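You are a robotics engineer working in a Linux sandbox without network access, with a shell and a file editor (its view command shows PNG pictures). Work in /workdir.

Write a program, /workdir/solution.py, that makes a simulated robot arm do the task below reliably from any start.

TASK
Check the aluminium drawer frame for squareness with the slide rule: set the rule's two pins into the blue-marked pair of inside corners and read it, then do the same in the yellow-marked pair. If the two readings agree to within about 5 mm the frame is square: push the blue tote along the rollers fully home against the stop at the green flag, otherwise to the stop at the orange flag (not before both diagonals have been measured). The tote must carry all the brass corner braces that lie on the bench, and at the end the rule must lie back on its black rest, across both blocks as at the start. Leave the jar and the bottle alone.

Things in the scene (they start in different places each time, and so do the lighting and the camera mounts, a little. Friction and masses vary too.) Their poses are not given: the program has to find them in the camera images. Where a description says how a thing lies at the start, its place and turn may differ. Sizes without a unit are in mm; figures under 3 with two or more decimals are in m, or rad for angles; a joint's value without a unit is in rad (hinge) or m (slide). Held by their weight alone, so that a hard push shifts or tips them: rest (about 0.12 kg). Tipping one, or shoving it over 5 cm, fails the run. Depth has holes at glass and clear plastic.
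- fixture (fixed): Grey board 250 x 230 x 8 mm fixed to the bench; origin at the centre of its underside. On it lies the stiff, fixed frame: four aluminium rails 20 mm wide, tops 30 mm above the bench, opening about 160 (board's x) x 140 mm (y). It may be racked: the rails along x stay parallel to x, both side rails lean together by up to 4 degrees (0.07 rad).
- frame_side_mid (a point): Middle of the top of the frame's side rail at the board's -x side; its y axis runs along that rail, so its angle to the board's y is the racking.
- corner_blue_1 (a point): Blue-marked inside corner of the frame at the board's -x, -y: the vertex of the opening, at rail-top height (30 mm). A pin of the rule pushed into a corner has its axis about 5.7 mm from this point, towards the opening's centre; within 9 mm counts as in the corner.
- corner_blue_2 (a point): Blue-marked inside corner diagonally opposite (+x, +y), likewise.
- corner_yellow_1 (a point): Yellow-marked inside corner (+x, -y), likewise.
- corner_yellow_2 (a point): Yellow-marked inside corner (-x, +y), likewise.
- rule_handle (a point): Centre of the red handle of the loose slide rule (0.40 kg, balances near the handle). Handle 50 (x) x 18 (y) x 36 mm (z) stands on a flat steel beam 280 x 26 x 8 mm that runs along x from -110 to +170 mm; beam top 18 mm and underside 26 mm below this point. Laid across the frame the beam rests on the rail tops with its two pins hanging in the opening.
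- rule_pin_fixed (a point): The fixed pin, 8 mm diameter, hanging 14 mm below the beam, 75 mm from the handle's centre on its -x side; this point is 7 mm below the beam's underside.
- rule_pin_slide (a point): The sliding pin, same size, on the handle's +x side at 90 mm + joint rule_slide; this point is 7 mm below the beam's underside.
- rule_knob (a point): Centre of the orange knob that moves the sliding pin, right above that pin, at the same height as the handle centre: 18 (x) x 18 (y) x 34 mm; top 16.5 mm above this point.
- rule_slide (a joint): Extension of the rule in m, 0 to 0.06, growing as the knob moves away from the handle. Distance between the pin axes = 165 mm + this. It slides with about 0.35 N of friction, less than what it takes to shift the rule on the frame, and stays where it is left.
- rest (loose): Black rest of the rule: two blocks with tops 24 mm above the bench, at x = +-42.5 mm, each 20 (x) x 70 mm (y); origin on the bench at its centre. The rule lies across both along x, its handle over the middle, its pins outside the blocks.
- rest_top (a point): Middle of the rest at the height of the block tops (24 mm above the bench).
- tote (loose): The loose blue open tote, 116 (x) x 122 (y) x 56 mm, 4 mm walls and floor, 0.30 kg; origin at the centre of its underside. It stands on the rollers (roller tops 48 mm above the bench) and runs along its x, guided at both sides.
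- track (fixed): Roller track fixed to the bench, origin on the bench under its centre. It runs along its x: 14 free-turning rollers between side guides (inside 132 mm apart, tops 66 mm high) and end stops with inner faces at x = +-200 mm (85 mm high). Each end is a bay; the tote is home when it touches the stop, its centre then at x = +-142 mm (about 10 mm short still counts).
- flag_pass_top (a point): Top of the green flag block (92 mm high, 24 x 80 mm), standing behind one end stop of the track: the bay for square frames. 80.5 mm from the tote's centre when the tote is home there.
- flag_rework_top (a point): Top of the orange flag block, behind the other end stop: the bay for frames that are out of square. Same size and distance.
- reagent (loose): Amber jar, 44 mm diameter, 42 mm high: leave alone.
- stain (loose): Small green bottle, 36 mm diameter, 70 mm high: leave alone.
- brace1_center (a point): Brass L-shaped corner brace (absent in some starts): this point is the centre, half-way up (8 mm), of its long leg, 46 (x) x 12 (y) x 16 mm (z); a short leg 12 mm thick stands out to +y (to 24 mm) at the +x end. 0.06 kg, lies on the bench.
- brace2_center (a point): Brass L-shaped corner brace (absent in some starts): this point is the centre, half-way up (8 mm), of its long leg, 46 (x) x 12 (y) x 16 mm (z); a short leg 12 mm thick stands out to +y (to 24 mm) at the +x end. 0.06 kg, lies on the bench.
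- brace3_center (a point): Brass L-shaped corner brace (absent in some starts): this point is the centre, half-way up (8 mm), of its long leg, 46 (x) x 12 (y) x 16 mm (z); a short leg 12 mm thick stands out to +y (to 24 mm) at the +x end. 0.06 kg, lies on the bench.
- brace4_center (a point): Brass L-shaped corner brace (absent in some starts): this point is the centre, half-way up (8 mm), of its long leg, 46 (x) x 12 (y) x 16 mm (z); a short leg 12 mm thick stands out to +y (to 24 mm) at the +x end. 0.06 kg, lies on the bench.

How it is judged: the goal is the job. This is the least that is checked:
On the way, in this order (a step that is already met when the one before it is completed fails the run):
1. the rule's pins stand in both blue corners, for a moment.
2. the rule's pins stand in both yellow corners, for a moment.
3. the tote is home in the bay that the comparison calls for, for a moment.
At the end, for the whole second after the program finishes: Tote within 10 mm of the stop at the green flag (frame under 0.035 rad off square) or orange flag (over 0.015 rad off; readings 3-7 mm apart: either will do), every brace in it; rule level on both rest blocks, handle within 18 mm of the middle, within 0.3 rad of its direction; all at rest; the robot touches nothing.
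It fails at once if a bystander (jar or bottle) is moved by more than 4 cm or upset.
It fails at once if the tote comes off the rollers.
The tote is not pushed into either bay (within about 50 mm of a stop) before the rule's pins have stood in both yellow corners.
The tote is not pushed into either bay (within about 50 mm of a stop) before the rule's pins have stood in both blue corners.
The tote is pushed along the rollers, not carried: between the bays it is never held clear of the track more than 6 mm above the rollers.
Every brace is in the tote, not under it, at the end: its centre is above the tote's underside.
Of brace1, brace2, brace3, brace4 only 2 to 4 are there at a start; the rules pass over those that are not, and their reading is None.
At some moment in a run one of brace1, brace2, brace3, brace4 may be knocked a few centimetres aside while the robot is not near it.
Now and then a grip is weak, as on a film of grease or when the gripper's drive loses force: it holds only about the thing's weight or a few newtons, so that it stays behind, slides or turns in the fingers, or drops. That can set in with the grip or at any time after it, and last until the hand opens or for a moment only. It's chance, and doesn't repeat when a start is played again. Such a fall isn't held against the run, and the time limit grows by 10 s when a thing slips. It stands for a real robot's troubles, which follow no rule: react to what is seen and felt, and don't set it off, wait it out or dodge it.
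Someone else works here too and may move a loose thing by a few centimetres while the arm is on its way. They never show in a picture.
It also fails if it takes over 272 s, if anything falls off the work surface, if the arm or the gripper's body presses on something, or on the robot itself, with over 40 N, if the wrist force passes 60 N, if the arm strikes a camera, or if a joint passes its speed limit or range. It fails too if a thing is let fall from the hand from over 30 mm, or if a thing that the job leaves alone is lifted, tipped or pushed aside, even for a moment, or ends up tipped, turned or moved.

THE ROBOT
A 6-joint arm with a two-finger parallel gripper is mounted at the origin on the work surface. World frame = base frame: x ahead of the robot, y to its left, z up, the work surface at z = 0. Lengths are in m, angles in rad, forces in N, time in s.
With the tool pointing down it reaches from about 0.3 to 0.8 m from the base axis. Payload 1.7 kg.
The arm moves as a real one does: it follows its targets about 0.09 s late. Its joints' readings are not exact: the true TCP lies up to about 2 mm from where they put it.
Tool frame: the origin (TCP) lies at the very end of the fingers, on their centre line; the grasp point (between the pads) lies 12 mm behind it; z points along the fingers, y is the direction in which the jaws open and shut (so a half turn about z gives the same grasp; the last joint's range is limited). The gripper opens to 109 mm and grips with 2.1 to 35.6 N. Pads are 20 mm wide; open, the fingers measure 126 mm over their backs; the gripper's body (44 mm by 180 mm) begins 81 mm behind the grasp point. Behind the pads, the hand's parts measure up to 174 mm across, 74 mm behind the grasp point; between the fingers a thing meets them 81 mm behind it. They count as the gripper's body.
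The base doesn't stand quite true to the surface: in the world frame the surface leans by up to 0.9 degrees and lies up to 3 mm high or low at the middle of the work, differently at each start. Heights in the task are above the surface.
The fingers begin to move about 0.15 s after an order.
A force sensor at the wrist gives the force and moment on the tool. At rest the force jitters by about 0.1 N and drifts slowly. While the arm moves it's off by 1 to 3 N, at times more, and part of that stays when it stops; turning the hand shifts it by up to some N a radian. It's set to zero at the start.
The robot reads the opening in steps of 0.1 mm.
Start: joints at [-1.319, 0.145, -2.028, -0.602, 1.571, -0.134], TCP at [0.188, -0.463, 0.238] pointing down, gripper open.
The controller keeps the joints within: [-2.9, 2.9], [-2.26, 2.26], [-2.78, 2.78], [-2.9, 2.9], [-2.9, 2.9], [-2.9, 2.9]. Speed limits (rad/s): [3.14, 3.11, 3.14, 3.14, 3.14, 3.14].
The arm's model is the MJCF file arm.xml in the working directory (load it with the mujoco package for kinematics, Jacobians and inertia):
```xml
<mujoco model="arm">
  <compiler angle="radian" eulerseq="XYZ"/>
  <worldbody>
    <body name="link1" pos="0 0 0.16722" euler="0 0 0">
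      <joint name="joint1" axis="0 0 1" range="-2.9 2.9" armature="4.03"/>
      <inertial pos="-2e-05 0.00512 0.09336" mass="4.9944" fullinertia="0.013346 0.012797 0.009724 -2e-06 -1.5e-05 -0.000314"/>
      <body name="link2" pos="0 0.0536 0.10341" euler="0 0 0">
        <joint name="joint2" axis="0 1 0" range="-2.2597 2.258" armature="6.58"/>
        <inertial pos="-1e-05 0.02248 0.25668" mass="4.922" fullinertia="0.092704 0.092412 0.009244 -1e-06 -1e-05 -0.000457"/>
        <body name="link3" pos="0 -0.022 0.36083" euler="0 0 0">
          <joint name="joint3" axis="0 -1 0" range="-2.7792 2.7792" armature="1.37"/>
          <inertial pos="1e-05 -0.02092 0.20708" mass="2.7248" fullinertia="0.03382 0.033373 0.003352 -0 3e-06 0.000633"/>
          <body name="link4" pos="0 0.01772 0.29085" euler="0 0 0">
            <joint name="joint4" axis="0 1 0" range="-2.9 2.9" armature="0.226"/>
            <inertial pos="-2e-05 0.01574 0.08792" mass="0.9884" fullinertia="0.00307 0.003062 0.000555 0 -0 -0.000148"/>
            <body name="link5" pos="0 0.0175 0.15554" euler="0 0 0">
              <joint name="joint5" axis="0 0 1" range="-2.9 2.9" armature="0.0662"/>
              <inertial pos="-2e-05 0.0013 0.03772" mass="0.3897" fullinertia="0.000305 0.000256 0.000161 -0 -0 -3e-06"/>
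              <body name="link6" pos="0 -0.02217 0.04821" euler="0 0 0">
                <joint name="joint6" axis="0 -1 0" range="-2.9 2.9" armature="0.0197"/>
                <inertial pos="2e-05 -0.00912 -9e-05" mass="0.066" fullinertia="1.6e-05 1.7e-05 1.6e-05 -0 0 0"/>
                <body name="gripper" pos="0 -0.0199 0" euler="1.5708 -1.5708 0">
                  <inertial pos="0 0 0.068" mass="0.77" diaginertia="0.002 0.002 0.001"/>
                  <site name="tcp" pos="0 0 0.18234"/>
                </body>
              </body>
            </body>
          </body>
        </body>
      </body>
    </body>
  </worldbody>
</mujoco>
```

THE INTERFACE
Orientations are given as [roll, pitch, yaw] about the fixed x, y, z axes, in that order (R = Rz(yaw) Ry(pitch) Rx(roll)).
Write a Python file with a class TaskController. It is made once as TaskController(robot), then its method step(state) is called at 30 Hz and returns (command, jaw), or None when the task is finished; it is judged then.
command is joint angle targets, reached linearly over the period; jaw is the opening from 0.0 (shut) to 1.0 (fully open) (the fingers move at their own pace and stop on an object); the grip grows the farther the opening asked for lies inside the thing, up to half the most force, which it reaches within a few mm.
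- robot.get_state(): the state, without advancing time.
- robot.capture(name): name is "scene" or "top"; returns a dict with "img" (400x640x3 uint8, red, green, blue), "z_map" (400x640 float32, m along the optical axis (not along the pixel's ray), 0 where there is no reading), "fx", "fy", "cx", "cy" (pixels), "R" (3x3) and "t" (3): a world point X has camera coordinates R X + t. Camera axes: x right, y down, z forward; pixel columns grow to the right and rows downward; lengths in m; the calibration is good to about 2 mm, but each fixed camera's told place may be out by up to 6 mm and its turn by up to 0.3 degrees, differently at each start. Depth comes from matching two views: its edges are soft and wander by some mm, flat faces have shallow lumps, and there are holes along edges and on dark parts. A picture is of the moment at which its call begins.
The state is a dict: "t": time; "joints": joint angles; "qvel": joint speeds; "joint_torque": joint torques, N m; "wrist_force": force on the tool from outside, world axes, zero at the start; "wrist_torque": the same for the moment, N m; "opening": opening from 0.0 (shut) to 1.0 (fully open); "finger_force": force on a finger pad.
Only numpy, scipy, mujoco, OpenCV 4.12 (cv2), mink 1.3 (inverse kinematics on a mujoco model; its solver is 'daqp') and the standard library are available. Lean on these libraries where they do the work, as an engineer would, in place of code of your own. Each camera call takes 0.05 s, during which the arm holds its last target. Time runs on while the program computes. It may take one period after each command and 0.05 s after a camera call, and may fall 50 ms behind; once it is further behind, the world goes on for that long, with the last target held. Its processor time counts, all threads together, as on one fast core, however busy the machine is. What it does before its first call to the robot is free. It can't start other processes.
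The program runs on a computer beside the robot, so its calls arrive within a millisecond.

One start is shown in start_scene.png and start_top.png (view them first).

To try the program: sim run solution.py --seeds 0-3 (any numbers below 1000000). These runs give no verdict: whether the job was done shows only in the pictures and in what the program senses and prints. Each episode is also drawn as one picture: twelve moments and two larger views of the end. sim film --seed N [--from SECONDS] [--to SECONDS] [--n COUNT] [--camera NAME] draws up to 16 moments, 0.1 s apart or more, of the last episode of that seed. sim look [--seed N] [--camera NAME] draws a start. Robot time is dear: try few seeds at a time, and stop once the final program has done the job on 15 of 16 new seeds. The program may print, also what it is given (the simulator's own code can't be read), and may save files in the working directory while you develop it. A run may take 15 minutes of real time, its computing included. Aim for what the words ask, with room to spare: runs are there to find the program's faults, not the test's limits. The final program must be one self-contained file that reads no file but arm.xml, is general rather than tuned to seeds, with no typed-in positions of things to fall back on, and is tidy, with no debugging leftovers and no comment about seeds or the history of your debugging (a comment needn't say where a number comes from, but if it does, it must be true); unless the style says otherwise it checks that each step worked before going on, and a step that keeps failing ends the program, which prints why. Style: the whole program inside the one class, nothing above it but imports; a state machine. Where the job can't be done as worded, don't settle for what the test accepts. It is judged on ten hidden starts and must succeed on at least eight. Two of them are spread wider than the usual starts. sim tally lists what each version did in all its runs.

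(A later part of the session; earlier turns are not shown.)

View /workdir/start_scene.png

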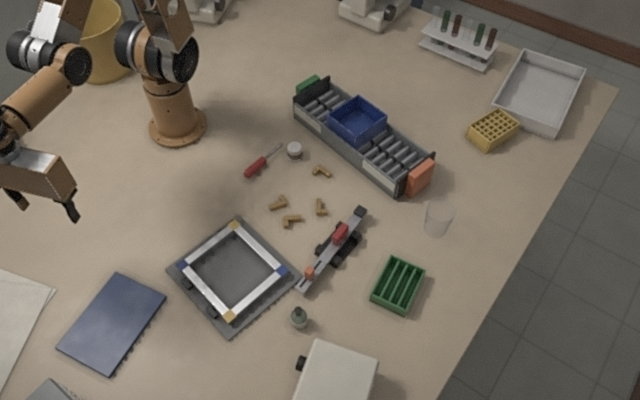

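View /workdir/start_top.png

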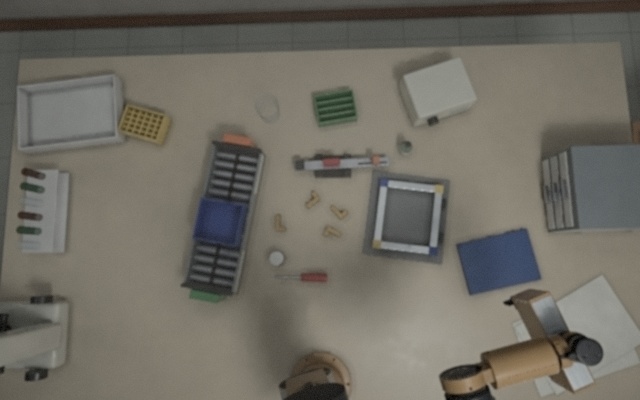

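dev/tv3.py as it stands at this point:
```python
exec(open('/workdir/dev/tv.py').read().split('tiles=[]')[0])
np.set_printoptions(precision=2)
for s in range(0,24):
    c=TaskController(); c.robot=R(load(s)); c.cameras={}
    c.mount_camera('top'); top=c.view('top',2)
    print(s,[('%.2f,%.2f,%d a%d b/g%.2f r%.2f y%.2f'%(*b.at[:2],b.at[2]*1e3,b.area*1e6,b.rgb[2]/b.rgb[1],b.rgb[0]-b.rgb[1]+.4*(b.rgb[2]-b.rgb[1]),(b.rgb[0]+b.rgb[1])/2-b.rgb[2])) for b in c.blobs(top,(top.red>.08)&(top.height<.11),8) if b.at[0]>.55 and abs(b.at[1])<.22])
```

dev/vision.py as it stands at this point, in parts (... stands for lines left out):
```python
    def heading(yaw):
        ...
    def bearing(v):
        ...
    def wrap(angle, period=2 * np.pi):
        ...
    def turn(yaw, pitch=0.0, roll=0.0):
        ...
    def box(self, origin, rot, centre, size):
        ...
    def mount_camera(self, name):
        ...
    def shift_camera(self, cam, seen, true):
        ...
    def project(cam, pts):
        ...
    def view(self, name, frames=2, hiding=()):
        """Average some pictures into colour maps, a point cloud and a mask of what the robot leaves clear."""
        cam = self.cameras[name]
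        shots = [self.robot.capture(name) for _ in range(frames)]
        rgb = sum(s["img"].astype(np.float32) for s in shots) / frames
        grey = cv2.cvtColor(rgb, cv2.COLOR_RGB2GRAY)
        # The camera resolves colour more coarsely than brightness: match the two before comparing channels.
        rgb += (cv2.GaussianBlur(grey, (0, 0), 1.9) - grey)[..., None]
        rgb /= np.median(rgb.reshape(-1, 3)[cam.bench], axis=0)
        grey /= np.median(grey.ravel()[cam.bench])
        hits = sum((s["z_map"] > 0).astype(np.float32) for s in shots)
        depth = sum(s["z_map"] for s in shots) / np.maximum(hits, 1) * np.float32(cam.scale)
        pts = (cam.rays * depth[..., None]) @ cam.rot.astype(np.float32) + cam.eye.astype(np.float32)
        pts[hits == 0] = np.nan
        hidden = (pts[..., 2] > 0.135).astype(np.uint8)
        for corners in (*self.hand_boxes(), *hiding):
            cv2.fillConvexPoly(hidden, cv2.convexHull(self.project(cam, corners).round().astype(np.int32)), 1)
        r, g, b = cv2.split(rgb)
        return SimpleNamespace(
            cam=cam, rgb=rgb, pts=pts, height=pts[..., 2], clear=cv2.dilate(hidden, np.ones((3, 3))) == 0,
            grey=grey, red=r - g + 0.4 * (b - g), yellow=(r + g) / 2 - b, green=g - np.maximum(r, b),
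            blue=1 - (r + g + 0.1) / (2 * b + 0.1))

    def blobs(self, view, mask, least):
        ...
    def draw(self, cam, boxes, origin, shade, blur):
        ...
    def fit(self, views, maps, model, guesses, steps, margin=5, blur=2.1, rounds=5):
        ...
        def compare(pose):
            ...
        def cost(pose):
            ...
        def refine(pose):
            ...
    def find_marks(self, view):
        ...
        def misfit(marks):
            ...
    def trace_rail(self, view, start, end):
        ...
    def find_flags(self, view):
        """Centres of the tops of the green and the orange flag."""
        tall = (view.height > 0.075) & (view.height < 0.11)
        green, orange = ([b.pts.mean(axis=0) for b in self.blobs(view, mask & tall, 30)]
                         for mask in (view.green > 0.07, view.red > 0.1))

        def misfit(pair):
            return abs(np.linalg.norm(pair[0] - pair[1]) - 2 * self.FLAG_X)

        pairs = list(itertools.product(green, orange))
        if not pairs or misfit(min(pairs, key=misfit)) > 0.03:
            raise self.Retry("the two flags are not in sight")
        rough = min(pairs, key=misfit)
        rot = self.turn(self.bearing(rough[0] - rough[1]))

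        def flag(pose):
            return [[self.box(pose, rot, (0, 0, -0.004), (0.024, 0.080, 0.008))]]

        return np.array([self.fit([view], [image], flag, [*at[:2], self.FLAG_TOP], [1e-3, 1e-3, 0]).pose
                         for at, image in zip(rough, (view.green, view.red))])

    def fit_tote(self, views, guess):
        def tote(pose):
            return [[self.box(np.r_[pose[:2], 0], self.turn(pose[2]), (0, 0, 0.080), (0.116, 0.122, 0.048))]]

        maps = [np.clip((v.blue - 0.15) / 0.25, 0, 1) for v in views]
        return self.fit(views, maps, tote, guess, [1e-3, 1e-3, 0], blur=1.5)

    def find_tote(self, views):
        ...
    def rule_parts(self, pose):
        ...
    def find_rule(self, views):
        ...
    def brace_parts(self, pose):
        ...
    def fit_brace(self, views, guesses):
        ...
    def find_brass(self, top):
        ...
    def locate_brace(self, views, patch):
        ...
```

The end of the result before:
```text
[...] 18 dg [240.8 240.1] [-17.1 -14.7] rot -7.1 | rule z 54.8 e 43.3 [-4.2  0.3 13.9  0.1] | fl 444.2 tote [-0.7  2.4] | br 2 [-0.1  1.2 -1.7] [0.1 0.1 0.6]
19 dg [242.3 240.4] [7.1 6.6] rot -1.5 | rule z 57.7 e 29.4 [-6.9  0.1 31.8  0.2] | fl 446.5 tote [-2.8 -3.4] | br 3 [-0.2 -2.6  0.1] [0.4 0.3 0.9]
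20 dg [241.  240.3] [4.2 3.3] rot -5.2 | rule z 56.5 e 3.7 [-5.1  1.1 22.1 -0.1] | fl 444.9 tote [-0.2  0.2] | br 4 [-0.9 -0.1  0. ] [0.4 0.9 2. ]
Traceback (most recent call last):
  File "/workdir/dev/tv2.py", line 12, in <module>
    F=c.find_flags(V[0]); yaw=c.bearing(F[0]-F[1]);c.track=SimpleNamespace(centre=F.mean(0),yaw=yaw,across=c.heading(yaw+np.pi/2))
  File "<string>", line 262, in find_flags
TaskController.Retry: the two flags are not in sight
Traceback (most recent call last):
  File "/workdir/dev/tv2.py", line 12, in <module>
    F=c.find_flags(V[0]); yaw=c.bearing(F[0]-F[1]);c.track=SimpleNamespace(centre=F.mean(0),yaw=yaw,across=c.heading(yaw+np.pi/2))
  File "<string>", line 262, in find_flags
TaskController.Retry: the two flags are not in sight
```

```bash
cd /workdir; cp dev/vision_a.py dev/vision.py; cat > dev/tv3.py <<'E'
exec(open('/workdir/dev/tv.py').read().split('tiles=[]')[0])
np.set_printoptions(precision=2)
for s in range(0,24):
    c=TaskController(); c.robot=R(load(s)); c.cameras={}
    c.mount_camera('top'); top=c.view('top',2); tall=(top.height>.075)&(top.height<.11)
    print(s,[('%.2f,%.2f,%d a%d g%.2f r%.2f'%(*b.at[:2],b.at[2]*1e3,b.area*1e6,b.rgb[1]-max(b.rgb[0],b.rgb[2]),b.rgb[0]-b.rgb[1]+.4*(b.rgb[2]-b.rgb[1]))) for m in(top.red>.06,top.green>.03,top.rgb[...,1]-top.rgb[...,0]-.4*(top.rgb[...,2]-top.rgb[...,1])>.08) for b in c.blobs(top,m&tall,15)])
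E
python dev/tv3.py
```

```text
0 ['0.30,0.28,87 a2303 g-0.20 r0.18', '0.73,0.25,88 a2085 g0.12 r-0.27', '0.73,0.25,87 a2301 g0.11 r-0.26']
1 ['0.27,0.30,88 a2424 g-0.23 r0.21', '0.70,0.23,86 a1677 g0.12 r-0.29', '0.70,0.23,85 a2022 g0.10 r-0.26']
2 ['0.70,0.28,88 a1861 g-0.21 r0.19', '0.27,0.29,88 a1932 g0.11 r-0.28', '0.27,0.29,87 a2240 g0.10 r-0.25']
3 ['0.27,0.32,89 a2530 g-0.23 r0.20', '0.70,0.31,88 a1123 g0.08 r-0.27', '0.70,0.31,88 a1776 g0.04 r-0.22']
4 ['0.71,0.33,89 a2297 g-0.23 r0.21', '0.27,0.31,88 a2217 g0.12 r-0.30', '0.27,0.31,88 a2300 g0.12 r-0.29']
5 ['0.52,0.35,84 a657 g-0.36 r0.06', '0.28,0.31,87 a2533 g-0.22 r0.21', '0.71,0.27,88 a1948 g0.13 r-0.31', '0.71,0.27,88 a2195 g0.12 r-0.28']
6 ['0.56,0.35,83 a171 g-0.33 r0.06', '0.28,0.30,88 a2313 g-0.23 r0.20', '0.71,0.29,87 a2146 g0.11 r-0.27', '0.71,0.28,87 a2375 g0.10 r-0.25']
7 ['0.49,0.32,87 a287 g-0.39 r0.07', '0.28,0.27,88 a2442 g-0.21 r0.18', '0.72,0.23,89 a1581 g0.11 r-0.30', '0.71,0.23,88 a1909 g0.09 r-0.27']
8 ['0.74,0.24,89 a2340 g-0.23 r0.19', '0.30,0.29,88 a2302 g0.12 r-0.27', '0.30,0.29,88 a2455 g0.11 r-0.26']
9 ['0.71,0.34,88 a2200 g-0.23 r0.20', '0.27,0.32,90 a1974 g0.08 r-0.26', '0.27,0.32,88 a2543 g0.06 r-0.24']
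10 ['0.71,0.30,88 a2109 g-0.22 r0.20', '0.49,0.36,83 a406 g-0.30 r0.06', '0.28,0.30,91 a1649 g0.08 r-0.25', '0.28,0.30,90 a2111 g0.06 r-0.22']
11 ['0.27,0.28,87 a2415 g-0.25 r0.23', '0.70,0.20,90 a1881 g0.12 r-0.30', '0.70,0.20,89 a2129 g0.11 r-0.27']
12 ['0.29,0.26,87 a2247 g-0.22 r0.19', '0.72,0.22,89 a1876 g0.12 r-0.29', '0.72,0.22,88 a2161 g0.11 r-0.27']
13 ['0.71,0.26,90 a2083 g-0.20 r0.18', '0.27,0.32,87 a1747 g0.06 r-0.22', '0.27,0.32,86 a2254 g0.05 r-0.20']
14 ['0.26,0.29,88 a2393 g-0.23 r0.20', '0.70,0.28,90 a1906 g0.13 r-0.30', '0.70,0.28,90 a2156 g0.11 r-0.28']
15 ['0.50,0.31,84 a663 g-0.41 r0.07', '0.28,0.29,89 a2205 g-0.22 r0.20', '0.70,0.20,89 a1743 g0.09 r-0.22', '0.70,0.20,89 a1884 g0.09 r-0.21']
16 ['0.71,0.30,87 a2164 g-0.23 r0.20', '0.28,0.34,88 a2471 g0.11 r-0.25', '0.28,0.34,88 a2674 g0.10 r-0.24']
17 ['0.29,0.27,89 a2224 g-0.18 r0.18', '0.73,0.25,89 a1865 g0.13 r-0.29', '0.73,0.25,89 a2065 g0.12 r-0.27']
18 ['0.72,0.29,88 a2246 g-0.23 r0.21', '0.54,0.35,86 a272 g-0.41 r0.07', '0.28,0.31,88 a2217 g0.15 r-0.34', '0.29,0.31,88 a2494 g0.13 r-0.32']
19 ['0.26,0.32,86 a2631 g-0.21 r0.20', '0.70,0.30,88 a1825 g0.09 r-0.22', '0.70,0.30,88 a1943 g0.09 r-0.21']
20 ['0.69,0.21,89 a2042 g-0.23 r0.19', '0.27,0.31,90 a2359 g0.11 r-0.25', '0.27,0.31,89 a2599 g0.10 r-0.23']
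21 ['0.27,0.33,88 a2659 g-0.20 r0.18', '0.71,0.33,89 a1441 g0.05 r-0.19', '0.71,0.33,88 a1921 g0.04 r-0.17']
22 ['0.69,0.28,88 a2060 g-0.15 r0.15', '0.25,0.31,88 a2001 g0.14 r-0.32', '0.25,0.31,87 a2330 g0.12 r-0.30']
23 ['0.26,0.29,87 a2649 g-0.22 r0.20', '0.70,0.30,88 a1919 g0.12 r-0.28', '0.69,0.30,88 a2145 g0.11 r-0.26']
```

```bash
cd /workdir; python - <<'E'
t=open('dev/vision.py').read()
t=t.replace("green=g - np.maximum(r, b),\n            blue","\n            blue").replace("- b, \n","- b,\n")
t=t.replace("self.blobs(view, mask & tall, 30)]","self.blobs(view, mask & tall, 60)]").replace("(view.green > 0.07, view.red > 0.1)","(view.red < -0.11, view.red > 0.1)").replace("(view.green, view.red)","(-view.red, view.red)")
t=t.replace("np.ones((3, 3))) == 0","np.ones((5, 5))) == 0")
t=t[:t.index("    def fit_tote")]+'''    def fit_tote(self, views, guesses):
        """Fit the tote's pose (x, y); the guides fix its turn."""
        def tote(pose):
            return [[self.box(np.r_[pose, 0], self.track.rot, (0, 0, 0.080), (0.116, 0.122, 0.048))]]

        maps = [np.clip((v.blue - 0.15) / 0.25, 0, 1) for v in views]
        return self.fit(views, maps, tote, guesses, [1e-3, 1e-3], blur=1.5)

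    def find_tote(self, top):
        blue = [b for b in self.blobs(top, (top.blue > 0.27) & (top.height > 0.04), 200)
                if abs((b.at - self.track.centre) @ self.track.rot[:, 1]) < 0.05]
        if not blue:
            raise self.Retry("the tote is not in sight on the track")
        return np.r_[self.fit_tote([top], max(blue, key=lambda b: b.area).at[:2]).pose, 0]

    def fit_rest(self, views, guesses):
        """Fit the rest's pose (x, y, yaw): two blocks on a thin plate."""
        def rest(pose):
            origin, rot = np.r_[pose[:2], 0], self.turn(pose[2])
            return [[self.box(origin, rot, (0, 0, 0.002), (0.105, 0.070, 0.004))]
                    + [self.box(origin, rot, (x, 0, 0.012), (0.020, 0.070, 0.024)) for x in (-0.0425, 0.0425)]]

        maps = [np.clip((0.8 - v.grey) / 0.4, 0, 1) for v in views]
        return self.fit(views, maps, rest, guesses, [1e-3, 1e-3, 0.02], margin=4, blur=1.0)

    def find_rest(self, top):
        """Pose of the rest, searched for around the place where it was last seen."""
        shifts = np.arange(-0.045, 0.046, 0.015)
        found = self.fit_rest([top], [self.rest + (x, y, 0) for x in shifts for y in shifts])
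        found = self.fit_rest([top], found.pose)
        self.note("rest", found.pose, found.score)
        if found.score < 0.5:
            raise self.Retry("the rest is not in sight")
        return found.pose

    def rule_parts(self, pose):
        """Handle and knob of a rule at pose = (x, y, z, yaw, pitch, roll, extension)."""
        rot = self.turn(*pose[3:6])
        return [[self.box(pose[:3], rot, 0, (0.050, 0.018, 0.036))],
                [self.box(pose[:3], rot, (self.KNOB_X + pose[6], 0, -0.0005), (0.018, 0.018, 0.034))]]

    def rule_hull(self, pose):
        """A box around the whole rule."""
        return self.box(pose[:3], self.turn(*pose[3:6]), (0.030, 0, -0.004), (0.280, 0.026, 0.044))

    def fit_rule(self, views, guesses, free):
        """Fit the entries of the rule's pose named in `free`: x, y, z, (t)urn, (p)itch, (e)xtension."""
        steps = [step * (name in free) for name, step in zip("xyztpre", (1e-3,) * 3 + (0.01,) * 3 + (1e-3,))]
        return self.fit(views, [v.red for v in views], self.rule_parts, guesses, steps, margin=7, rounds=7)

    def find_rule(self, top, scene):
        """Pose of the rule, wherever and however it lies."""
        reddish = self.blobs(top, (top.red > 0.08) & (top.height < 0.125), 8)
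        handles = [b for b in reddish if 0.001 < b.area < 0.004 and b.rgb[2] > b.rgb[1]]
        knobs = [b for b in reddish if b.area < 0.0014]
        fits = []
        for handle, knob in itertools.product(handles, knobs):
            span = knob.at - handle.at
            length = np.linalg.norm(span)
            if self.KNOB_X - 0.012 < length < self.KNOB_X + 0.072:
                guess = [*handle.at, self.bearing(span), 0, 0, length - self.KNOB_X]
                fits.append(self.fit_rule([top, scene], guess, "xyztpe"))
        if not fits or max(f.score for f in fits) < 0.6:
            raise self.Retry("the rule is not in sight")
        pose = max(fits, key=lambda f: f.score).pose
        self.note("rule raw", pose, max(f.score for f in fits))
        if abs(pose[4]) < 0.06 and 0.042 < pose[2] < 0.062:
            # Level on the rest or on the frame: the height is known, and the top camera alone is the sharper.
            on_frame = np.linalg.norm((pose[:3] - self.marks.mean(axis=0))[:2]) < 0.08
            pose[[2, 4]] = (self.RAIL_TOP if on_frame else self.REST_TOP) + self.HANDLE_RISE, 0
            pose = self.fit_rule([top], pose, "xyte").pose
        return pose

    def brace_frame(self, pose):
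        """Origin and axes of a brace at pose = (x, y, z of its support, yaw, index of the way it lies)."""
        pitch, roll, rise = self.BRACE_LIES[int(pose[4])]
        return pose[:3] + rise * self.UP, self.turn(pose[3], pitch, roll)

    def brace_parts(self, pose):
        origin, rot = self.brace_frame(pose)
        return [[self.box(origin, rot, *leg) for leg in self.BRACE_LEGS]]

    def brace_points(self, pose):
        """Points spread over the brace."""
        origin, rot = self.brace_frame(pose)
        grid = np.array(list(itertools.product(np.linspace(-0.5, 0.5, 7), (-0.5, 0, 0.5), (-0.5, 0.5))))
        return np.vstack([grid * size + centre for centre, size in self.BRACE_LEGS]) @ rot.T + origin

    def fit_brace(self, views, guesses):
        return self.fit(views, [v.yellow for v in views], self.brace_parts, guesses,
                        [1e-3, 1e-3, 0, 0.05, 0], margin=4)

    def find_braces(self, top, scene):
        """Poses of the braces that lie outside the tote."""
        brass = (top.yellow > 0.08) & (top.red < 0.4 * top.yellow + 0.03) & (top.height < 0.125)
        braces = []
        for patch in self.blobs(top, brass, 30):
            summit = np.percentile(patch.pts[:, 2], 90)
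            if (patch.area > 0.006 or summit < 0.006 or self.in_tote(patch.at, 0.0)
                    or np.linalg.norm(self.marks - patch.at, axis=1).min() < 0.015):
                continue
            # Braces that touch each other show as one patch.
            count = max(1, round(patch.area / 0.0012))
            spread = patch.pts - patch.pts.mean(axis=0)
            order = np.argsort(spread[:, :2] @ np.linalg.svd(spread[:, :2], full_matrices=False)[2][0])
            for pts in np.array_split(patch.pts[order], count):
                found = self.orient_brace([top, scene], pts.mean(axis=0), summit, (0, 1))
                if found.score < 0.9 or summit > 0.021:
                    other = self.orient_brace([top, scene], pts.mean(axis=0), summit, (2, 3, 4))
                    found = other if other.score > found.score + 0.02 else found
                self.note("brace", found.pose, found.score, found.strength, patch.area, summit)
                if found.score > 0.4 and found.strength > 0.12:
                    braces.append(self.fit_brace([top], found.pose).pose)
        return braces

    def orient_brace(self, views, centre, summit, lies):
        """The best-fitting brace pose around a patch's centre, among the given ways of lying."""
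        guesses = []
        for lie, yaw in itertools.product(lies, np.arange(0, 2 * np.pi, np.pi / 8)):
            pose = np.array([0, 0, 0, yaw, lie])
            pts = self.brace_points(pose)
            support = summit - pts[:, 2].max()
            pose[:3] = *(centre - pts.mean(axis=0))[:2], support if support > 0.004 else 0
            guesses.append(pose)
        return self.fit_brace(views, guesses)

    def in_tote(self, pts, margin):
        """Whether points lie over the tote's floor, at least `margin` from its walls."""
        local = abs((pts - self.tote) @ self.track.rot)
        return (local[..., 0] < 0.054 - margin) & (local[..., 1] < 0.057 - margin)

    def find_obstacles(self, top):
        """Points of all that stands on the bench; glass, which gives no depth, counts as bottle-high."""
        raised = cv2.blur(np.nan_to_num(top.height), (3, 3)) > 0.008
        solid = top.pts[raised & (top.height < 0.135)]
        glass = cv2.morphologyEx(np.isnan(top.height).astype(np.uint8), cv2.MORPH_OPEN, np.ones((4, 4))) > 0
        rays = top.cam.rays[glass] @ top.cam.rot
        glass = top.cam.eye + rays * ((0.03 - top.cam.eye[2]) / rays[:, 2:])
        glass[:, 2] = 0.07
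        pts = np.vstack([solid, glass])
        return pts[(pts[:, 0] > 0.15) & (np.hypot(pts[:, 0], pts[:, 1]) < 1.0)]
'''
open('dev/vision.py','w').write(t)
E
cat >> dev/head.py <<'E'
    BRACE_LEGS = (((0, 0, 0), (0.046, 0.012, 0.016)), ((0.017, 0.015, 0), (0.012, 0.018, 0.016)))
    # Pitch, roll and height of the origin: flat, flipped, on the long leg, on the short leg, on both ends.
    BRACE_LIES = ((0, 0, 0.008), (0, np.pi, 0.008), (0, np.pi / 2, 0.006), (np.pi / 2, np.pi / 2, 0.023),
                  (-0.487, -np.pi / 2, 0.016))

    WORK_CENTRE = np.array([0.5, 0.0, 0.0])     # middle of the arm's reach, origin of the plane fits
    PARK = np.array([0.20, -0.30, 0.17])        # hand position from which the arm hides nothing
    TRAVEL_Z = 0.15
    SQUARE_WITHIN = 0.005
    MAX_TRIES = 6

    def __init__(self, robot):
        cv2.setNumThreads(1)
        self.robot = robot
        self.model = mujoco.MjModel.from_xml_path("arm.xml")
        self.data = mujoco.MjData(self.model)
        self.sensed = self.command = self.jaw = None
        self.bench_rot, self.bench_origin = np.eye(3), self.WORK_CENTRE.copy()
        self.cameras = {}
        self.marks = self.track = self.rest = None
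        self.tote = self.rule = self.braces = self.obstacles = self.top = self.scene = None
        self.calibrated = False
        self.laid_on = None
        self.readings = {}
        self.tries = {}
        self.state, self.action = "survey", None

    def step(self, state):
        self.sensed = state
        if self.command is None:
            self.command, self.jaw = state["joints"].copy(), state["opening"]
        while self.state != "done":
            try:
                self.action = self.action or getattr(self, "state_" + self.state)()
                next(self.action)
                return self.command, self.jaw
            except StopIteration as end:
                self.enter(end.value)
            except self.Retry as trouble:
                self.say(f"{self.state}: {trouble}")
                self.tries[self.state] = self.tries.get(self.state, 0) + 1
                if self.tries[self.state] >= self.MAX_TRIES:
                    self.say(f"giving up: {self.state} failed {self.MAX_TRIES} times")
                    return None
                self.enter("withdraw")
            except self.Abort as trouble:
                self.say(f"giving up: {trouble}")
                return None
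        return None

    def enter(self, state):
        self.state, self.action = state, None
        self.note("->", state)

    def say(self, text):
        print(f"[{self.sensed['t']:5.1f} s] {text}")
E
cat > dev/motion.py <<'E'

    # ------------------------------------------------------------------ arm and hand

    def tool_pose(self, joints):
        """Position and axes of the TCP in the bench frame."""
        self.data.qpos[:] = joints
        mujoco.mj_kinematics(self.model, self.data)
        site = self.data.site("tcp")
        return ((site.xpos - self.bench_origin) @ self.bench_rot + self.WORK_CENTRE,
                self.bench_rot.T @ site.xmat.reshape(3, 3))

    def solve(self, pos, rot, joints):
        """Joint angles for a TCP pose, by Newton steps from `joints`."""
        joints, jac = np.array(joints, float), np.zeros((6, 6))
        for _ in range(40):
            at, axes = self.tool_pose(joints)
            error = np.r_[self.bench_rot @ (pos - at), self.bench_rot @ Rotation.from_matrix(rot @ axes.T).as_rotvec()]
            if np.linalg.norm(error) < 1e-6:
                break
            mujoco.mj_comPos(self.model, self.data)
            mujoco.mj_jacSite(self.model, self.data, jac[:3], jac[3:], self.model.site("tcp").id)
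            joints += np.clip(np.linalg.solve(jac.T @ jac + 1e-6 * np.eye(6), jac.T @ error), -0.3, 0.3)
        if np.linalg.norm(error) > 1e-3 or np.any(abs(joints) > self.model.jnt_range[:, 1] - 0.04):
            raise self.Retry("a pose is out of the arm's reach")
        return joints

    def down(self, yaw):
        """Tool axes pointing down, with the jaws closing across the direction `yaw`."""
        return self.turn(yaw, 0, np.pi)

    def handy(self, yaw, *places):
        """`yaw` or its half turn, whichever keeps the last joint nearer mid-range.

        `places` are (position, further turn) pairs that the hand is to visit."""
        def strain(option):
            first = self.wrap(self.bearing(places[0][0]) - option)
            return max(abs(first + self.bearing(at) - self.bearing(places[0][0]) - more) for at, more in places)

        return min((yaw, yaw + np.pi), key=strain)

    @property
    def target(self):
        return self.tool_pose(self.command)[0]

    @property
    def tcp(self):
        return self.tool_pose(self.sensed["joints"])[0]

    @property
    def force(self):
        return self.sensed["wrist_force"] @ self.bench_rot

    @property
    def gap(self):
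        return self.sensed["opening"] * self.JAW_MAX

    def hand_boxes(self):
        """Boxes around the gripper's body and its two fingers."""
        pos, rot = self.tool_pose(self.sensed["joints"])
        return [self.box(pos, rot, (0, 0, -0.135), (0.050, 0.184, 0.100))] + [
            self.box(pos, rot, (0, side * (self.gap / 2 + 0.005), -0.045), (0.018, 0.010, 0.090)) for side in (-1, 1)]

    def ease(self, duration):
        """Minimum-jerk progress from 0 to 1, one value per control period."""
        u = np.linspace(0, 1, int(np.ceil(duration / self.DT)) + 1)[1:]
        return u ** 3 * (10 - 15 * u + 6 * u * u)

    def wait(self, duration):
        for _ in range(round(duration / self.DT)):
            yield

    def settle(self, within=0.0006):
        """Wait for the arm to catch up with its target."""
        for _ in range(24):
            yield
            if np.linalg.norm(self.tcp - self.target) < within and abs(self.sensed["qvel"]).max() < 0.03:
                break

    def zero_force(self):
        """The force reading at rest, averaged over a few periods."""
        total = np.zeros(3)
        for _ in range(4):
            yield
            total += self.force
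        return total / 4

    def travel(self, pos, rot):
        """Swing to a pose above everything on the bench, in joint space."""
        bearing = self.bearing(pos)
        guess = [bearing, 0.3, -2.0, -0.73, np.pi / 2, self.wrap(bearing - self.bearing(rot[:, 0]))]
        start, goal = self.command, self.solve(pos, rot, guess)
        span = abs(goal - start) / (1.0, 1.0, 1.0, 1.2, 1.2, 1.3)
        for s in self.ease(max(span.max(), 1.1 * np.sqrt(span.max()), 0.1)):
            self.command = start + s * (goal - start)
            yield
        self.check_arrival = None

    def move(self, pos, rot=None, speed=0.2, limit=None, holding=0.0, bend=np.zeros(3)):
        """Move the TCP along a line, bent by `bend` half-way, at a mean `speed`.

        Returns False if a force over `limit` stopped it. With `holding`, the jaws must stay that wide."""
        start, axes = self.tool_pose(self.command)
        swing = np.zeros(3) if rot is None else Rotation.from_matrix(rot @ axes.T).as_rotvec()
        length, angle = np.linalg.norm(pos - start) + 2 * np.linalg.norm(bend), np.linalg.norm(swing)
        unloaded = self.force
        for s in self.ease(max(length / speed, 2.4 * np.sqrt(length), angle / min(6 * speed, 1.2), 0.2)):
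            self.command = self.solve(start + s * (pos - start) + 4 * s * (1 - s) * bend,
                                      Rotation.from_rotvec(s * swing).as_matrix() @ axes, self.command)
            yield
            if self.gap < holding:
                raise self.Retry("the thing slipped out of the fingers")
            if limit and np.linalg.norm(self.force - unloaded) > limit:
                self.command = self.solve(self.tcp - 0.001 * (pos - start) / length,
                                          self.tool_pose(self.sensed["joints"])[1], self.command)
                yield from self.wait(0.2)
                return False
        return True

    def creep(self, direction, reach, unloaded, limit, speed=0.004):
        """Inch along `direction` until the opposing force passes `limit`; returns where, or None."""
        start, axes = self.tool_pose(self.command)
        for distance in np.arange(0, reach, speed * self.DT):
            self.command = self.solve(start + distance * direction, axes, self.command)
            yield
            if (unloaded - self.force) @ direction > limit:
                contact = self.tcp
                self.command = self.solve(start + ((contact - start) @ direction - 0.0002) * direction,
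                                          axes, self.command)
                return contact
        return None

    def set_jaws(self, gap):
        self.jaw = float(np.clip(gap / self.JAW_MAX, 0, 1))

    def work_jaws(self, gap):
        """Order an opening and wait until the fingers have stopped."""
        self.set_jaws(gap)
        yield from self.wait(0.27)
        for _ in range(30):
            before = self.gap
            yield from self.wait(0.07)
            if abs(self.gap - before) < 0.0003:
                break

    def rise(self):
        """Draw the hand back along its fingers and up to travelling height."""
        pos, rot = self.tool_pose(self.command)
        if pos[2] < self.TRAVEL_Z - 0.02:
            yield from self.move(pos + rot[:, 2] * (self.TRAVEL_Z - pos[2]) / rot[2, 2], speed=0.25)
E
sed -i '/check_arrival/d' dev/motion.py
cat > dev/states.py <<'E'

    # ------------------------------------------------------------------ states: looking and deciding

    def state_survey(self):
        """Find the bench plane, the frame and the track, and bring the two cameras to agree."""
        yield
        normal = sum(self.mount_camera(name) for name in ("top", "scene"))
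        self.bench_rot = Rotation.align_vectors([normal], [self.UP])[0].as_matrix()
        views = [self.view(name, 3) for name in ("top", "scene")]
        first, second = (self.find_marks(view) for view in views)
        second = second[cKDTree(second).query(first)[1]]
        self.marks = (first + second) / 2
        for view, seen in zip(views, (first, second)):
            self.shift_camera(view.cam, seen, self.marks)
        self.note("marks", first, second)
        return "calibrate"

    def state_calibrate(self):
        """Tie the cameras to the arm by feeling two rails of the frame and the board inside it."""
        ring, centre = self.marks[[0, 2, 1, 3]], self.marks.mean(axis=0)
        rails = sorted(((ring[i - 1], ring[i]) for i in range(4)), key=lambda r: np.linalg.norm(r[0] + r[1]))
        normals, offsets = [], []
        self.set_jaws(0.056)
        for start, end in rails[:2]:
            middle = (start + end) / 2
            rot = self.down(self.handy(self.bearing(end - start), (middle, 0)))
            if not normals:
                yield from self.travel(np.r_[middle[:2], 0.10], rot)
            yield from self.move(middle + 0.018 * self.UP, rot)
            if not (yield from self.move(middle - 0.011 * self.UP, speed=0.05, limit=10)):
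                raise self.Retry("the fingers did not pass the rail")
            normals.append(rot[:2, 1])
            offsets.append((yield from self.feel_rail(rot[:, 1])) + (self.tcp - middle) @ rot[:, 1])
            yield from self.work_jaws(0.056)
            yield from self.move(middle + 0.018 * self.UP)
        self.set_jaws(0.02)
        yield from self.move(centre + 0.018 * self.UP)
        yield from self.move(np.r_[centre[:2], self.BOARD_TOP + 0.009])
        yield from self.settle()
        contact = yield from self.creep(-self.UP, 0.02, (yield from self.zero_force()), 2.0)
        if contact is None:
            raise self.Retry("the board was not felt")
        shift = np.r_[np.linalg.solve(normals, offsets), contact[2] - self.BOARD_TOP]
        self.note("shift", shift)
        self.bench_origin += self.bench_rot @ shift
        self.calibrated = True
        return "withdraw"

    def feel_rail(self, across):
        """Close slowly on a rail; the opening at which a finger meets it tells how far along `across` it lies."""
        yield from self.settle()
        unloaded = yield from self.zero_force()
        for gap in np.arange(self.gap, 0.008, -0.025 * self.DT):
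            self.set_jaws(gap)
            yield
            push = (self.force - unloaded) @ across
            if abs(push) > 2 or self.sensed["finger_force"] > 2:
                self.note("rail", self.gap, push, self.sensed["finger_force"])
                return np.sign(push) * (self.gap - self.RAIL_WIDTH) / 2
        raise self.Retry("the rail was not felt")

    def state_withdraw(self):
        """Take the hand out of the cameras' way."""
        if self.marks is None:
            return "survey"
        if self.sensed["finger_force"] > 1:
            yield from self.work_jaws(self.gap + 0.012)
        yield from self.rise()
        if not self.calibrated:
            return "calibrate"
        yaw = self.handy(self.bearing(self.PARK), (self.PARK, 0))
        yield from self.travel(self.PARK, self.down(yaw))
        yield from self.wait(0.1)
        return "inspect"

    def state_inspect(self):
        """Look at everything and choose what is to be done next."""
        yield
        top, scene = self.top, self.scene = self.view("top"), self.view("scene")
        if self.track is None:
            green, orange = self.find_flags(top)
            self.track = SimpleNamespace(centre=(green + orange) / 2 * (1, 1, 0),
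                                         rot=self.turn(self.bearing(green - orange)))
        self.tote = self.find_tote(top)
        self.obstacles = self.find_obstacles(top)
        self.braces = self.find_braces(top, scene)
        self.rule = self.find_rule(top, scene)
        self.note("rule", self.rule, "tote", (self.tote - self.track.centre) @ self.track.rot)
        if self.rest is None:
            self.rest = self.rule[[0, 1, 3]]
        yield
        if self.braces:
            return "load_brace"
        if len(self.readings) < 2:
            if self.rule_is_laid():
                return "measure"
            return "shorten" if self.rule[6] > 0.015 else "move_rule"
        if not self.rule_is_home():
            return "move_rule"
        if self.TOTE_HOME - (self.tote - self.track.centre) @ self.bay() > 0.006:
            return "push_tote"
        self.say("done: braces loaded, rule on its rest, tote home")
        return "done"

    def next_colour(self):
        return "yellow" if "blue" in self.readings else "blue"

    def seats(self, colour):
        """Where the fixed and the sliding pin stand when pushed into a pair of corners."""
        own, others = (self.marks[:2], self.marks[2:])[::1 if colour == "blue" else -1]
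        seats = []
        for mark in own:
            u, v = ((other - mark) / np.linalg.norm(other - mark) for other in others)
            seats.append(mark + (u + v) * (self.RAIL_WIDTH / 2 + self.PIN_RADIUS) / abs(np.cross(u, v)[2]))
        return sorted(seats, key=lambda seat: seat @ self.heading(self.rest[2]))

    def rule_is_laid(self):
        """Whether the rule was set down on the diagonal that is due and is seen to lie there."""
        if self.laid_on != self.next_colour() or self.rule[4] != 0:
            return False
        near, far = self.seats(self.laid_on)
        pins = self.rule[:3] + np.outer((self.PIN_X, self.KNOB_X + self.rule[6]), self.heading(self.rule[3]))
        local = (pins - near) @ self.turn(self.bearing(far - near))
        self.note("laid", local)
        return abs(local[:, 1]).max() < 0.005 and local[0, 0] > -0.003

    def rule_is_home(self):
        if self.rule[2] != self.REST_TOP + self.HANDLE_RISE:
            return False
        self.top.clear &= self.mask_out(self.top, self.rule_hull(self.rule))
        self.rest = self.find_rest(self.top)
        return (np.linalg.norm(self.rule[:2] - self.rest[:2]) < 0.011
                and abs(self.wrap(self.rule[3] - self.rest[2])) < 0.15)

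    def mask_out(self, view, corners):
        mask = np.ones(view.clear.shape, np.uint8)
        cv2.fillConvexPoly(mask, cv2.convexHull(self.project(view.cam, corners).round().astype(np.int32)), 0)
        return mask > 0

    def bay(self):
        """Direction along the track towards the bay that the two readings call for."""
        square = abs(self.readings["blue"] - self.readings["yellow"]) <= self.SQUARE_WITHIN
        return self.track.rot[:, 0] * (1 if square else -1)

    def confirm(self, what, fit, pose):
        """Make sure, from the side, that a thing still lies where it did at the last inspection."""
        yield from self.settle(0.002)
        before = fit([self.scene], pose)
        now = fit([self.view("scene", 1)], before.pose)
        moved = np.linalg.norm((now.pose - before.pose)[:2])
        self.note("confirm", what, self.tcp[2], now.pose - before.pose, now.sight, now.strength / before.strength, now.score)
        yield
        if now.sight > 0.35 and (moved > 0.006 or now.strength < 0.35 * before.strength):
            raise self.Retry(f"the {what} has been moved")

    def reach_for(self, what, fit, pose, grasp, rot, gap, above):
        """Bring the open hand to `grasp`, checking on the way and again `above` it that the thing is still there."""
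        self.set_jaws(gap)
        back = rot[:, 2] / rot[2, 2]
        yield from self.travel(grasp + back * max(self.TRAVEL_Z - grasp[2], above), rot)
        yield from self.confirm(what, fit, pose)
        if not (yield from self.move(grasp + back * above, limit=15)):
            raise self.Retry(f"something is in the way of the {what}")
        yield from self.confirm(what, fit, pose)
        if not (yield from self.move(grasp, speed=0.04, limit=8)):
            raise self.Retry(f"the fingers ran into something at the {what}")
        yield from self.settle()

    # ------------------------------------------------------------------ states: the braces

    @staticmethod
    def distance_to_rectangle(local, half_x, half_y):
        outside = abs(local[:, :2]) - (half_x, half_y)
        return np.hypot(*np.maximum(outside, 0).T) + np.minimum(outside.max(axis=1), 0)

    def brace_grasps(self, pose):
        """The ways to grip a brace, each rated by the room that fingers and hand have."""
        origin, axes = self.brace_frame(pose)
        if pose[4] < 2:     # point on the brace, turn of the hand, width gripped, handicap
            options = [((-0.004, 0, 0), 0, 0.012, 0), ((-0.013, 0, 0), 0, 0.012, 0.002),
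                       ((0.017, 0.020, 0), np.pi / 2, 0.012, 0.004), ((0, 0, 0), np.pi / 2, 0.046, 0.003),
                       ((0.017, 0.009, 0), 0, 0.030, 0.004)]
        else:
            options = [((0.004, 0, 0), 0, 0.016, 0), ((0.015, 0, 0), 0, 0.016, 0.002)]
        pts = self.obstacles[np.linalg.norm(self.obstacles[:, :2] - origin[:2], axis=1) < 0.14]
        pts = pts[(cKDTree(self.brace_points(pose)[:, :2]).query(pts[:, :2])[0] > 0.008)
                  & (pts[:, 2] > pose[2] + 0.006)]
        height = pts[:, 2] - pose[2]
        for (point, turn, width, handicap), slack in itertools.product(options, (0.022, 0.012)):
            at, gap = np.r_[(origin + axes @ point)[:2], pose[2] + 0.004], width + slack
            local = (pts - at) @ self.turn(pose[3] + turn)
            room = min(self.distance_to_rectangle(local[height > above], x, y).min(initial=0.012)
                       for above, x, y in ((0, 0.010, gap / 2 + 0.009), (0.025, 0.013, gap / 2 + 0.016),
                                           (0.076, 0.024, 0.092)))
            yield SimpleNamespace(pose=pose, at=at, yaw=pose[3] + turn, width=width, gap=gap, room=room,
                                  rating=room - handicap + 0.25 * slack)

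    def place_in_tote(self, grasp):
        """A free spot in the tote for the held brace: TCP offset from the tote, turn of the hand."""
        top = self.top
        floor = self.in_tote(top.pts, 0.004) & (top.blue < 0.15)
        taken = cKDTree(np.r_[top.pts[floor][:, :2], [[0, 0]]])
        tips = self.box(grasp.at, self.turn(grasp.yaw), 0, (0.020, grasp.width + 0.028, 0))
        shape = np.r_[self.brace_points(grasp.pose), tips] - grasp.at
        spots, shifts = [], np.arange(-0.032, 0.033, 0.004)
        for quarter in range(4):
            turn = self.wrap(self.bearing(self.track.rot[:, 0]) - grasp.yaw + quarter * np.pi / 2)
            if abs(turn) > 2.0:
                continue
            offsets = np.array([(x, y, 0) for x in shifts for y in shifts]) @ self.track.rot.T
            pts = self.tote + offsets[:, None] + shape @ self.turn(turn).T
            inside = self.in_tote(pts, 0.009).all(axis=1)
            room = taken.query(pts[inside][..., :2])[0].min(axis=1)
            spots += [(min(r, 0.006) + 0.05 * abs(o @ self.track.rot).sum(), r, o, turn)
                      for r, o in zip(room, offsets[inside])]
        _, room, offset, turn = max(spots, key=lambda spot: spot[0])
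        self.note("spot", room, offset @ self.track.rot, turn)
        return offset + (self.TOTE_FLOOR + 0.004 + (0.003 if room > 0.002 else 0.019)) * self.UP, turn

    def follow_tote(self):
        """Update the tote's place from the side; returns how far it has been moved since the inspection."""
        yield from self.settle(0.002)
        before = self.fit_tote([self.scene], self.tote[:2])
        self.scene = self.view("scene", 1)
        guesses = before.pose + np.outer(np.arange(-0.06, 0.061, 0.02), self.track.rot[:2, 0])
        now = self.fit_tote([self.scene], guesses)
        shift = (now.pose - before.pose) @ self.track.rot[:2, 0]
        self.note("tote shift", now.pose - before.pose, now.score, now.sight)
        yield
        shift = shift if abs(shift) > 0.005 else 0.0
        self.tote = self.tote + shift * self.track.rot[:, 0]
        return shift

    def state_load_brace(self):
        """Carry the brace that is easiest to grip into the tote."""
        grasp = max((g for pose in self.braces for g in self.brace_grasps(pose)), key=lambda g: g.rating)
        self.note("grasp", grasp.at, grasp.yaw, grasp.width, grasp.gap, grasp.room)
        if grasp.room < -0.004:
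            raise self.Retry("there is no room for the fingers beside the brace")
        offset, turn = self.place_in_tote(grasp)
        yaw = self.handy(grasp.yaw, (grasp.at, 0), (self.tote, turn))
        above = self.brace_points(grasp.pose)[:, 2].max() + 0.010 - grasp.at[2]
        yield from self.reach_for("brace", self.fit_brace, grasp.pose, grasp.at, self.down(yaw), grasp.gap, above)
        yield from self.work_jaws(0)
        self.note("gripped", self.gap, self.sensed["finger_force"])
        if self.gap < 0.008:
            raise self.Retry("the jaws closed on nothing")
        over = self.TOTE_RIM + 0.028
        yield from self.move(np.r_[grasp.at[:2], max(over, grasp.at[2] + 0.01)], speed=0.13, holding=0.005)
        yield from self.move(np.r_[(self.tote + offset)[:2], over], self.down(yaw + turn), holding=0.005)
        if (yield from self.follow_tote()):
            yield from self.move(np.r_[(self.tote + offset)[:2], over], holding=0.005)
        yield from self.move(self.tote + offset + 0.022 * self.UP, speed=0.08, limit=8)
        if self.target[2] > self.TOTE_RIM - 0.002:
            yield from self.move(np.r_[self.target[:2], over + 0.02])
            yield from self.move(np.r_[self.tote[:2], over + 0.02])
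            offset = offset * self.UP + 0.012 * self.UP
        yield from self.move(self.tote + offset, speed=0.03, limit=5)
        self.note("release", self.target[2], self.gap)
        yield from self.work_jaws(self.gap + 0.009)
        self.tries.pop(self.state, None)
        return "withdraw"

    # ------------------------------------------------------------------ states: the rule

    def fit_level_rule(self, views, guess):
        return self.fit_rule(views, guess, "xyte")

    def take_knob(self, knob, yaw):
        """Grip the knob lightly, with the jaws closing along the rule."""
        rot = self.down(self.handy(yaw + np.pi / 2, (knob, 0)))
        yield from self.reach_for("rule", self.fit_level_rule, self.rule, knob - 0.011 * self.UP, rot, 0.040, 0.037)
        yield from self.work_jaws(0.0165)
        self.note("knob", self.gap, self.sensed["finger_force"])
        if not 0.0168 < self.gap < 0.021:
            yield from self.work_jaws(0.040)
            raise self.Retry("the knob is not between the fingers")

    def state_shorten(self):
        """Slide the knob in, so that the pins will fit inside the frame."""
        along = self.turn(*self.rule[3:6])[:, 0]
        yield from self.take_knob(self.rule[:3] + (self.KNOB_X + self.rule[6]) * along, self.rule[3])
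        yield from self.move(self.target - (self.rule[6] - 0.006) * along, speed=0.04, limit=6)
        yield from self.settle()
        yield from self.work_jaws(0.034)
        return "withdraw"

    def press_knob(self, direction, unloaded):
        """Push the knob until the rule will go no further; returns the knob's place along `direction`."""
        width = self.gap
        contact = yield from self.creep(direction, 0.016, unloaded, 5.0, speed=0.005)
        if contact is None:
            yield from self.work_jaws(0.040)
            raise self.Retry("the pin did not meet its corner")
        yield from self.wait(0.3)
        self.note("press", self.force - unloaded, direction, self.gap - width, self.tcp - contact)
        return self.tcp @ direction - (self.gap - width) / 2

    def state_measure(self):
        """Read a diagonal: the knob's travel from zero, with the fixed pin in one corner, to the other corner."""
        colour, self.laid_on = self.laid_on, None
        near, far = self.seats(colour)
        span, yaw = np.linalg.norm(far - near), self.bearing(far - near)
        along, base = self.heading(yaw), self.KNOB_X - self.PIN_X
        start = near + self.HANDLE_RISE * self.UP
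        knob = self.rule[:3] + (self.KNOB_X + self.rule[6]) * along
        yield from self.take_knob(start + ((knob - start) @ along) * along, yaw)
        unloaded = yield from self.zero_force()
        start[2] = self.target[2]
        yield from self.move(start + (base + 0.004) * along, speed=0.02, limit=8)
        zero = -(yield from self.press_knob(-along, unloaded))
        yield from self.move(start + (span - 0.004) * along, speed=0.03, limit=8)
        reading = base + (yield from self.press_knob(along, unloaded)) - zero
        self.note("zero", zero - start @ along - base, "reading", reading, span)
        yield from self.move(start + (base + 0.008) * along, speed=0.04, limit=8)
        yield from self.settle()
        yield from self.work_jaws(0.034)
        if abs(reading - span) > 0.003:
            raise self.Retry(f"a reading of {1000 * reading:.1f} mm shows that the pins were not in the corners")
        self.readings[colour] = reading
        self.say(f"{colour} diagonal: {1000 * reading:.1f} mm between the pins")
        return "withdraw"

    def plan_carry(self, goal, turn):
        """A low path for the rule around tall things: its bend, and the height for the pins to clear."""
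        pts = self.obstacles[self.obstacles[:, 2] > 0.037]
        local = (pts - self.rule[:3]) @ self.turn(self.rule[3]) - (0.030, 0, 0)
        pts = pts[self.distance_to_rectangle(local, 0.140, 0.013) > 0.012]
        tree = cKDTree(pts[:, :2])
        s, beam = np.linspace(0, 1, 25), np.linspace(-0.100, 0.160, 27)
        sweep = np.array([self.rule[:3] + u * (goal - self.rule[:3]) + np.outer(beam, self.heading(self.rule[3] + u * turn))
                          for u in s])
        bends = [size * self.heading(yaw) for size in (0, 0.025, 0.05) for yaw in np.arange(8) * np.pi / 4]

        def swept(bend):
            return (sweep + (4 * s * (1 - s))[:, None, None] * bend)[..., :2].reshape(-1, 2)

        def rating(bend):
            return min(tree.query(swept(bend))[0].min(), 0.045) - 0.05 * np.linalg.norm(bend)

        bend = max(bends, key=rating)
        close = cKDTree(swept(bend)).query(pts[:, :2])[0] < 0.024
        self.note("carry", bend, rating(bend), pts[close, 2].max(initial=0))
        return bend, (pts[close, 2] + 0.01).max(initial=self.RAIL_TOP)

    def rule_in_hand(self, hold):
        """Pose that the rule has if it has not slipped, and its drop and pitch as seen from the side."""
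        pos, rot = self.tool_pose(self.sensed["joints"])
        roll, pitch, yaw = Rotation.from_matrix(rot @ hold.rot).as_euler("xyz")
        pose = np.array([*(pos + rot @ hold.offset), yaw, pitch, roll, self.rule[6]])
        found = self.fit_rule([self.view("scene", 1)], [pose, pose - (0, 0, 0.01, 0, 0, 0, 0)], "zp")
        self.note("in hand", found.pose - pose, found.score, found.sight, self.gap, self.sensed["finger_force"])
        return pose, (found.pose - pose)[[2, 4]]

    def follow_rest(self, held):
        """Update the rest's pose from the side; returns whether it has been moved since the inspection."""
        before = self.fit_rest([self.scene], self.rest)
        shifts = (-0.03, -0.015, 0, 0.015, 0.03)
        view = self.view("scene", 1, [self.rule_hull(held)])
        now = self.fit_rest([view], [before.pose + (x, y, 0) for x in shifts for y in shifts])
        self.note("rest shift", now.pose - before.pose, now.score, now.sight)
        moved = now.score > 0.5 and np.linalg.norm((now.pose - before.pose)[:2]) > 0.008
        self.rest = self.rest + moved * (now.pose - before.pose)
        return moved

    def set_rule_down(self, level, hanging):
        """Lower the rule until its weight is borne and let go; returns how far above `level` that was."""
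        if (yield from self.move(np.r_[self.target[:2], level + 0.003], speed=0.03, limit=9)):
            yield from self.creep(-self.UP, 0.03, hanging, 3.5)
        yield from self.wait(0.1)
        self.note("set down", self.tcp[2] - level, self.force - hanging)
        height = self.tcp[2] - level
        yield from self.work_jaws(0.040)
        return height

    def state_move_rule(self):
        """Carry the rule by its handle to the diagonal that is due or, after both, back to its rest."""
        self.laid_on, homeward = None, len(self.readings) == 2
        if homeward:
            self.rest = self.find_rest(self.top)
            goal, yaw = np.r_[self.rest[:2], self.REST_TOP + self.HANDLE_RISE], self.rest[2]
        else:
            near, far = self.seats(self.next_colour())
            yaw = self.bearing(far - near)
            slack = np.linalg.norm(far - near) - (self.KNOB_X - self.PIN_X) - self.rule[6]
            goal = near + (min(slack / 2, 0.010) - self.PIN_X) * self.heading(yaw) + self.HANDLE_RISE * self.UP
        turn = self.wrap(yaw - self.rule[3])
        bend, clearance = self.plan_carry(goal, turn)
        axes = self.turn(*self.rule[3:6])
        flip = self.down(self.handy(self.rule[3], (self.rule[:3], 0), (goal, turn)) - self.rule[3])
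        grasp = self.rule[:3] - 0.014 * axes[:, 2]
        hold = SimpleNamespace(rot=flip.T, offset=np.array([0, 0, -0.014]))
        yield from self.reach_for("rule", self.fit_level_rule, self.rule, grasp, axes @ flip, 0.046, 0.042)
        yield from self.work_jaws(0)
        self.note("gripped", self.gap, self.sensed["finger_force"], self.force, self.sensed["wrist_torque"])
        if not 0.016 < self.gap < 0.021:
            raise self.Retry("the handle is not between the fingers")
        unloaded = yield from self.zero_force()
        bias = self.rule_in_hand(hold)[1]
        yield
        height = max(clearance + 0.038, grasp[2] + 0.02)
        yield from self.move(np.r_[grasp[:2], height] + 0.002 * self.heading(self.rule[3]),
                             self.turn(self.rule[3]) @ flip, speed=0.04, holding=0.01)
        yield from self.settle(0.001)
        hanging = yield from self.zero_force()
        self.note("weight", hanging - unloaded, self.sensed["wrist_torque"])
        drop, pitch = self.rule_in_hand(hold)[1] - bias
        yield
        if unloaded[2] - hanging[2] < 2.0 or drop < -0.007 or abs(pitch) > 0.07:
            yield from self.set_rule_down(grasp[2], unloaded - 3.9 * self.UP)
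            raise self.Retry("the rule slipped in the fingers")
        yield from self.move(np.r_[goal[:2], height], self.turn(yaw) @ flip, speed=0.12, holding=0.01, bend=bend)
        yield from self.settle()
        held, seen = self.rule_in_hand(hold)
        if homeward and self.follow_rest(held):
            yield
            yield from self.move(np.r_[self.rest[:2], height], self.turn(self.rest[2]) @ flip, speed=0.08, holding=0.01)
            yield from self.settle()
        hanging = yield from self.zero_force()
        if abs((yield from self.set_rule_down(goal[2] - 0.014, hanging))) > 0.004:
            raise self.Retry("the rule did not come down level")
        self.laid_on = None if homeward else self.next_colour()
        return "withdraw"

    # ------------------------------------------------------------------ states: the tote

    def state_push_tote(self):
        """Push the tote's rear wall with the shut fingers until it stands against the stop."""
        ahead = self.bay()
        self.say(f"readings {1000 * abs(self.readings['blue'] - self.readings['yellow']):.1f} mm apart: tote to the "
                 f"{'green' if ahead @ self.track.rot[:, 0] > 0 else 'orange'} flag")
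        lead, level = self.TOTE_HALF + 0.010, 0.072

        def behind(height):
            along = (self.tote - self.track.centre) @ ahead
            return self.track.centre + (along - lead - 0.018) * ahead + height * self.UP

        self.set_jaws(0)
        yield from self.travel(behind(self.TRAVEL_Z), self.down(self.handy(self.bearing(ahead), (self.tote, 0))))
        yield from self.move(behind(self.TOTE_RIM + 0.012))
        if (yield from self.follow_tote()):
            yield from self.move(behind(self.TOTE_RIM + 0.012))
        if not (yield from self.move(behind(level), speed=0.04, limit=6)):
            raise self.Retry("the fingers came down on something behind the tote")
        home = self.track.centre + (self.TOTE_HOME - lead) * ahead + level * self.UP
        if not (yield from self.move(home - 0.007 * ahead, speed=0.04, limit=12)):
            yield from self.move(self.target - 0.006 * ahead)
            raise self.Retry("the tote is stuck on the way")
        yield from self.settle()
        contact = yield from self.creep(ahead, 0.02, (yield from self.zero_force()), 4.0)
        self.note("home", None if contact is None else (contact - home) @ ahead)
        yield from self.move(self.target - 0.006 * ahead, speed=0.02)
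        if contact is None:
            raise self.Retry("the tote did not meet the stop")
        return "withdraw"
E
cat > dev/debug.py <<'E'

    def note(self, *a):
        with np.printoptions(precision=4, suppress=True, linewidth=200):
            print("   %5.1f" % self.sensed["t"], *[("%.4f" % x if isinstance(x, (float, np.floating)) else str(x).replace("\n", "")) for x in a])
E
cat > dev/build.sh <<'E'
cd /workdir; cat dev/head.py dev/states.py dev/motion.py dev/vision.py dev/debug.py > dev/run.py
E
sh dev/build.sh; time sim run dev/run.py --seeds 1
```

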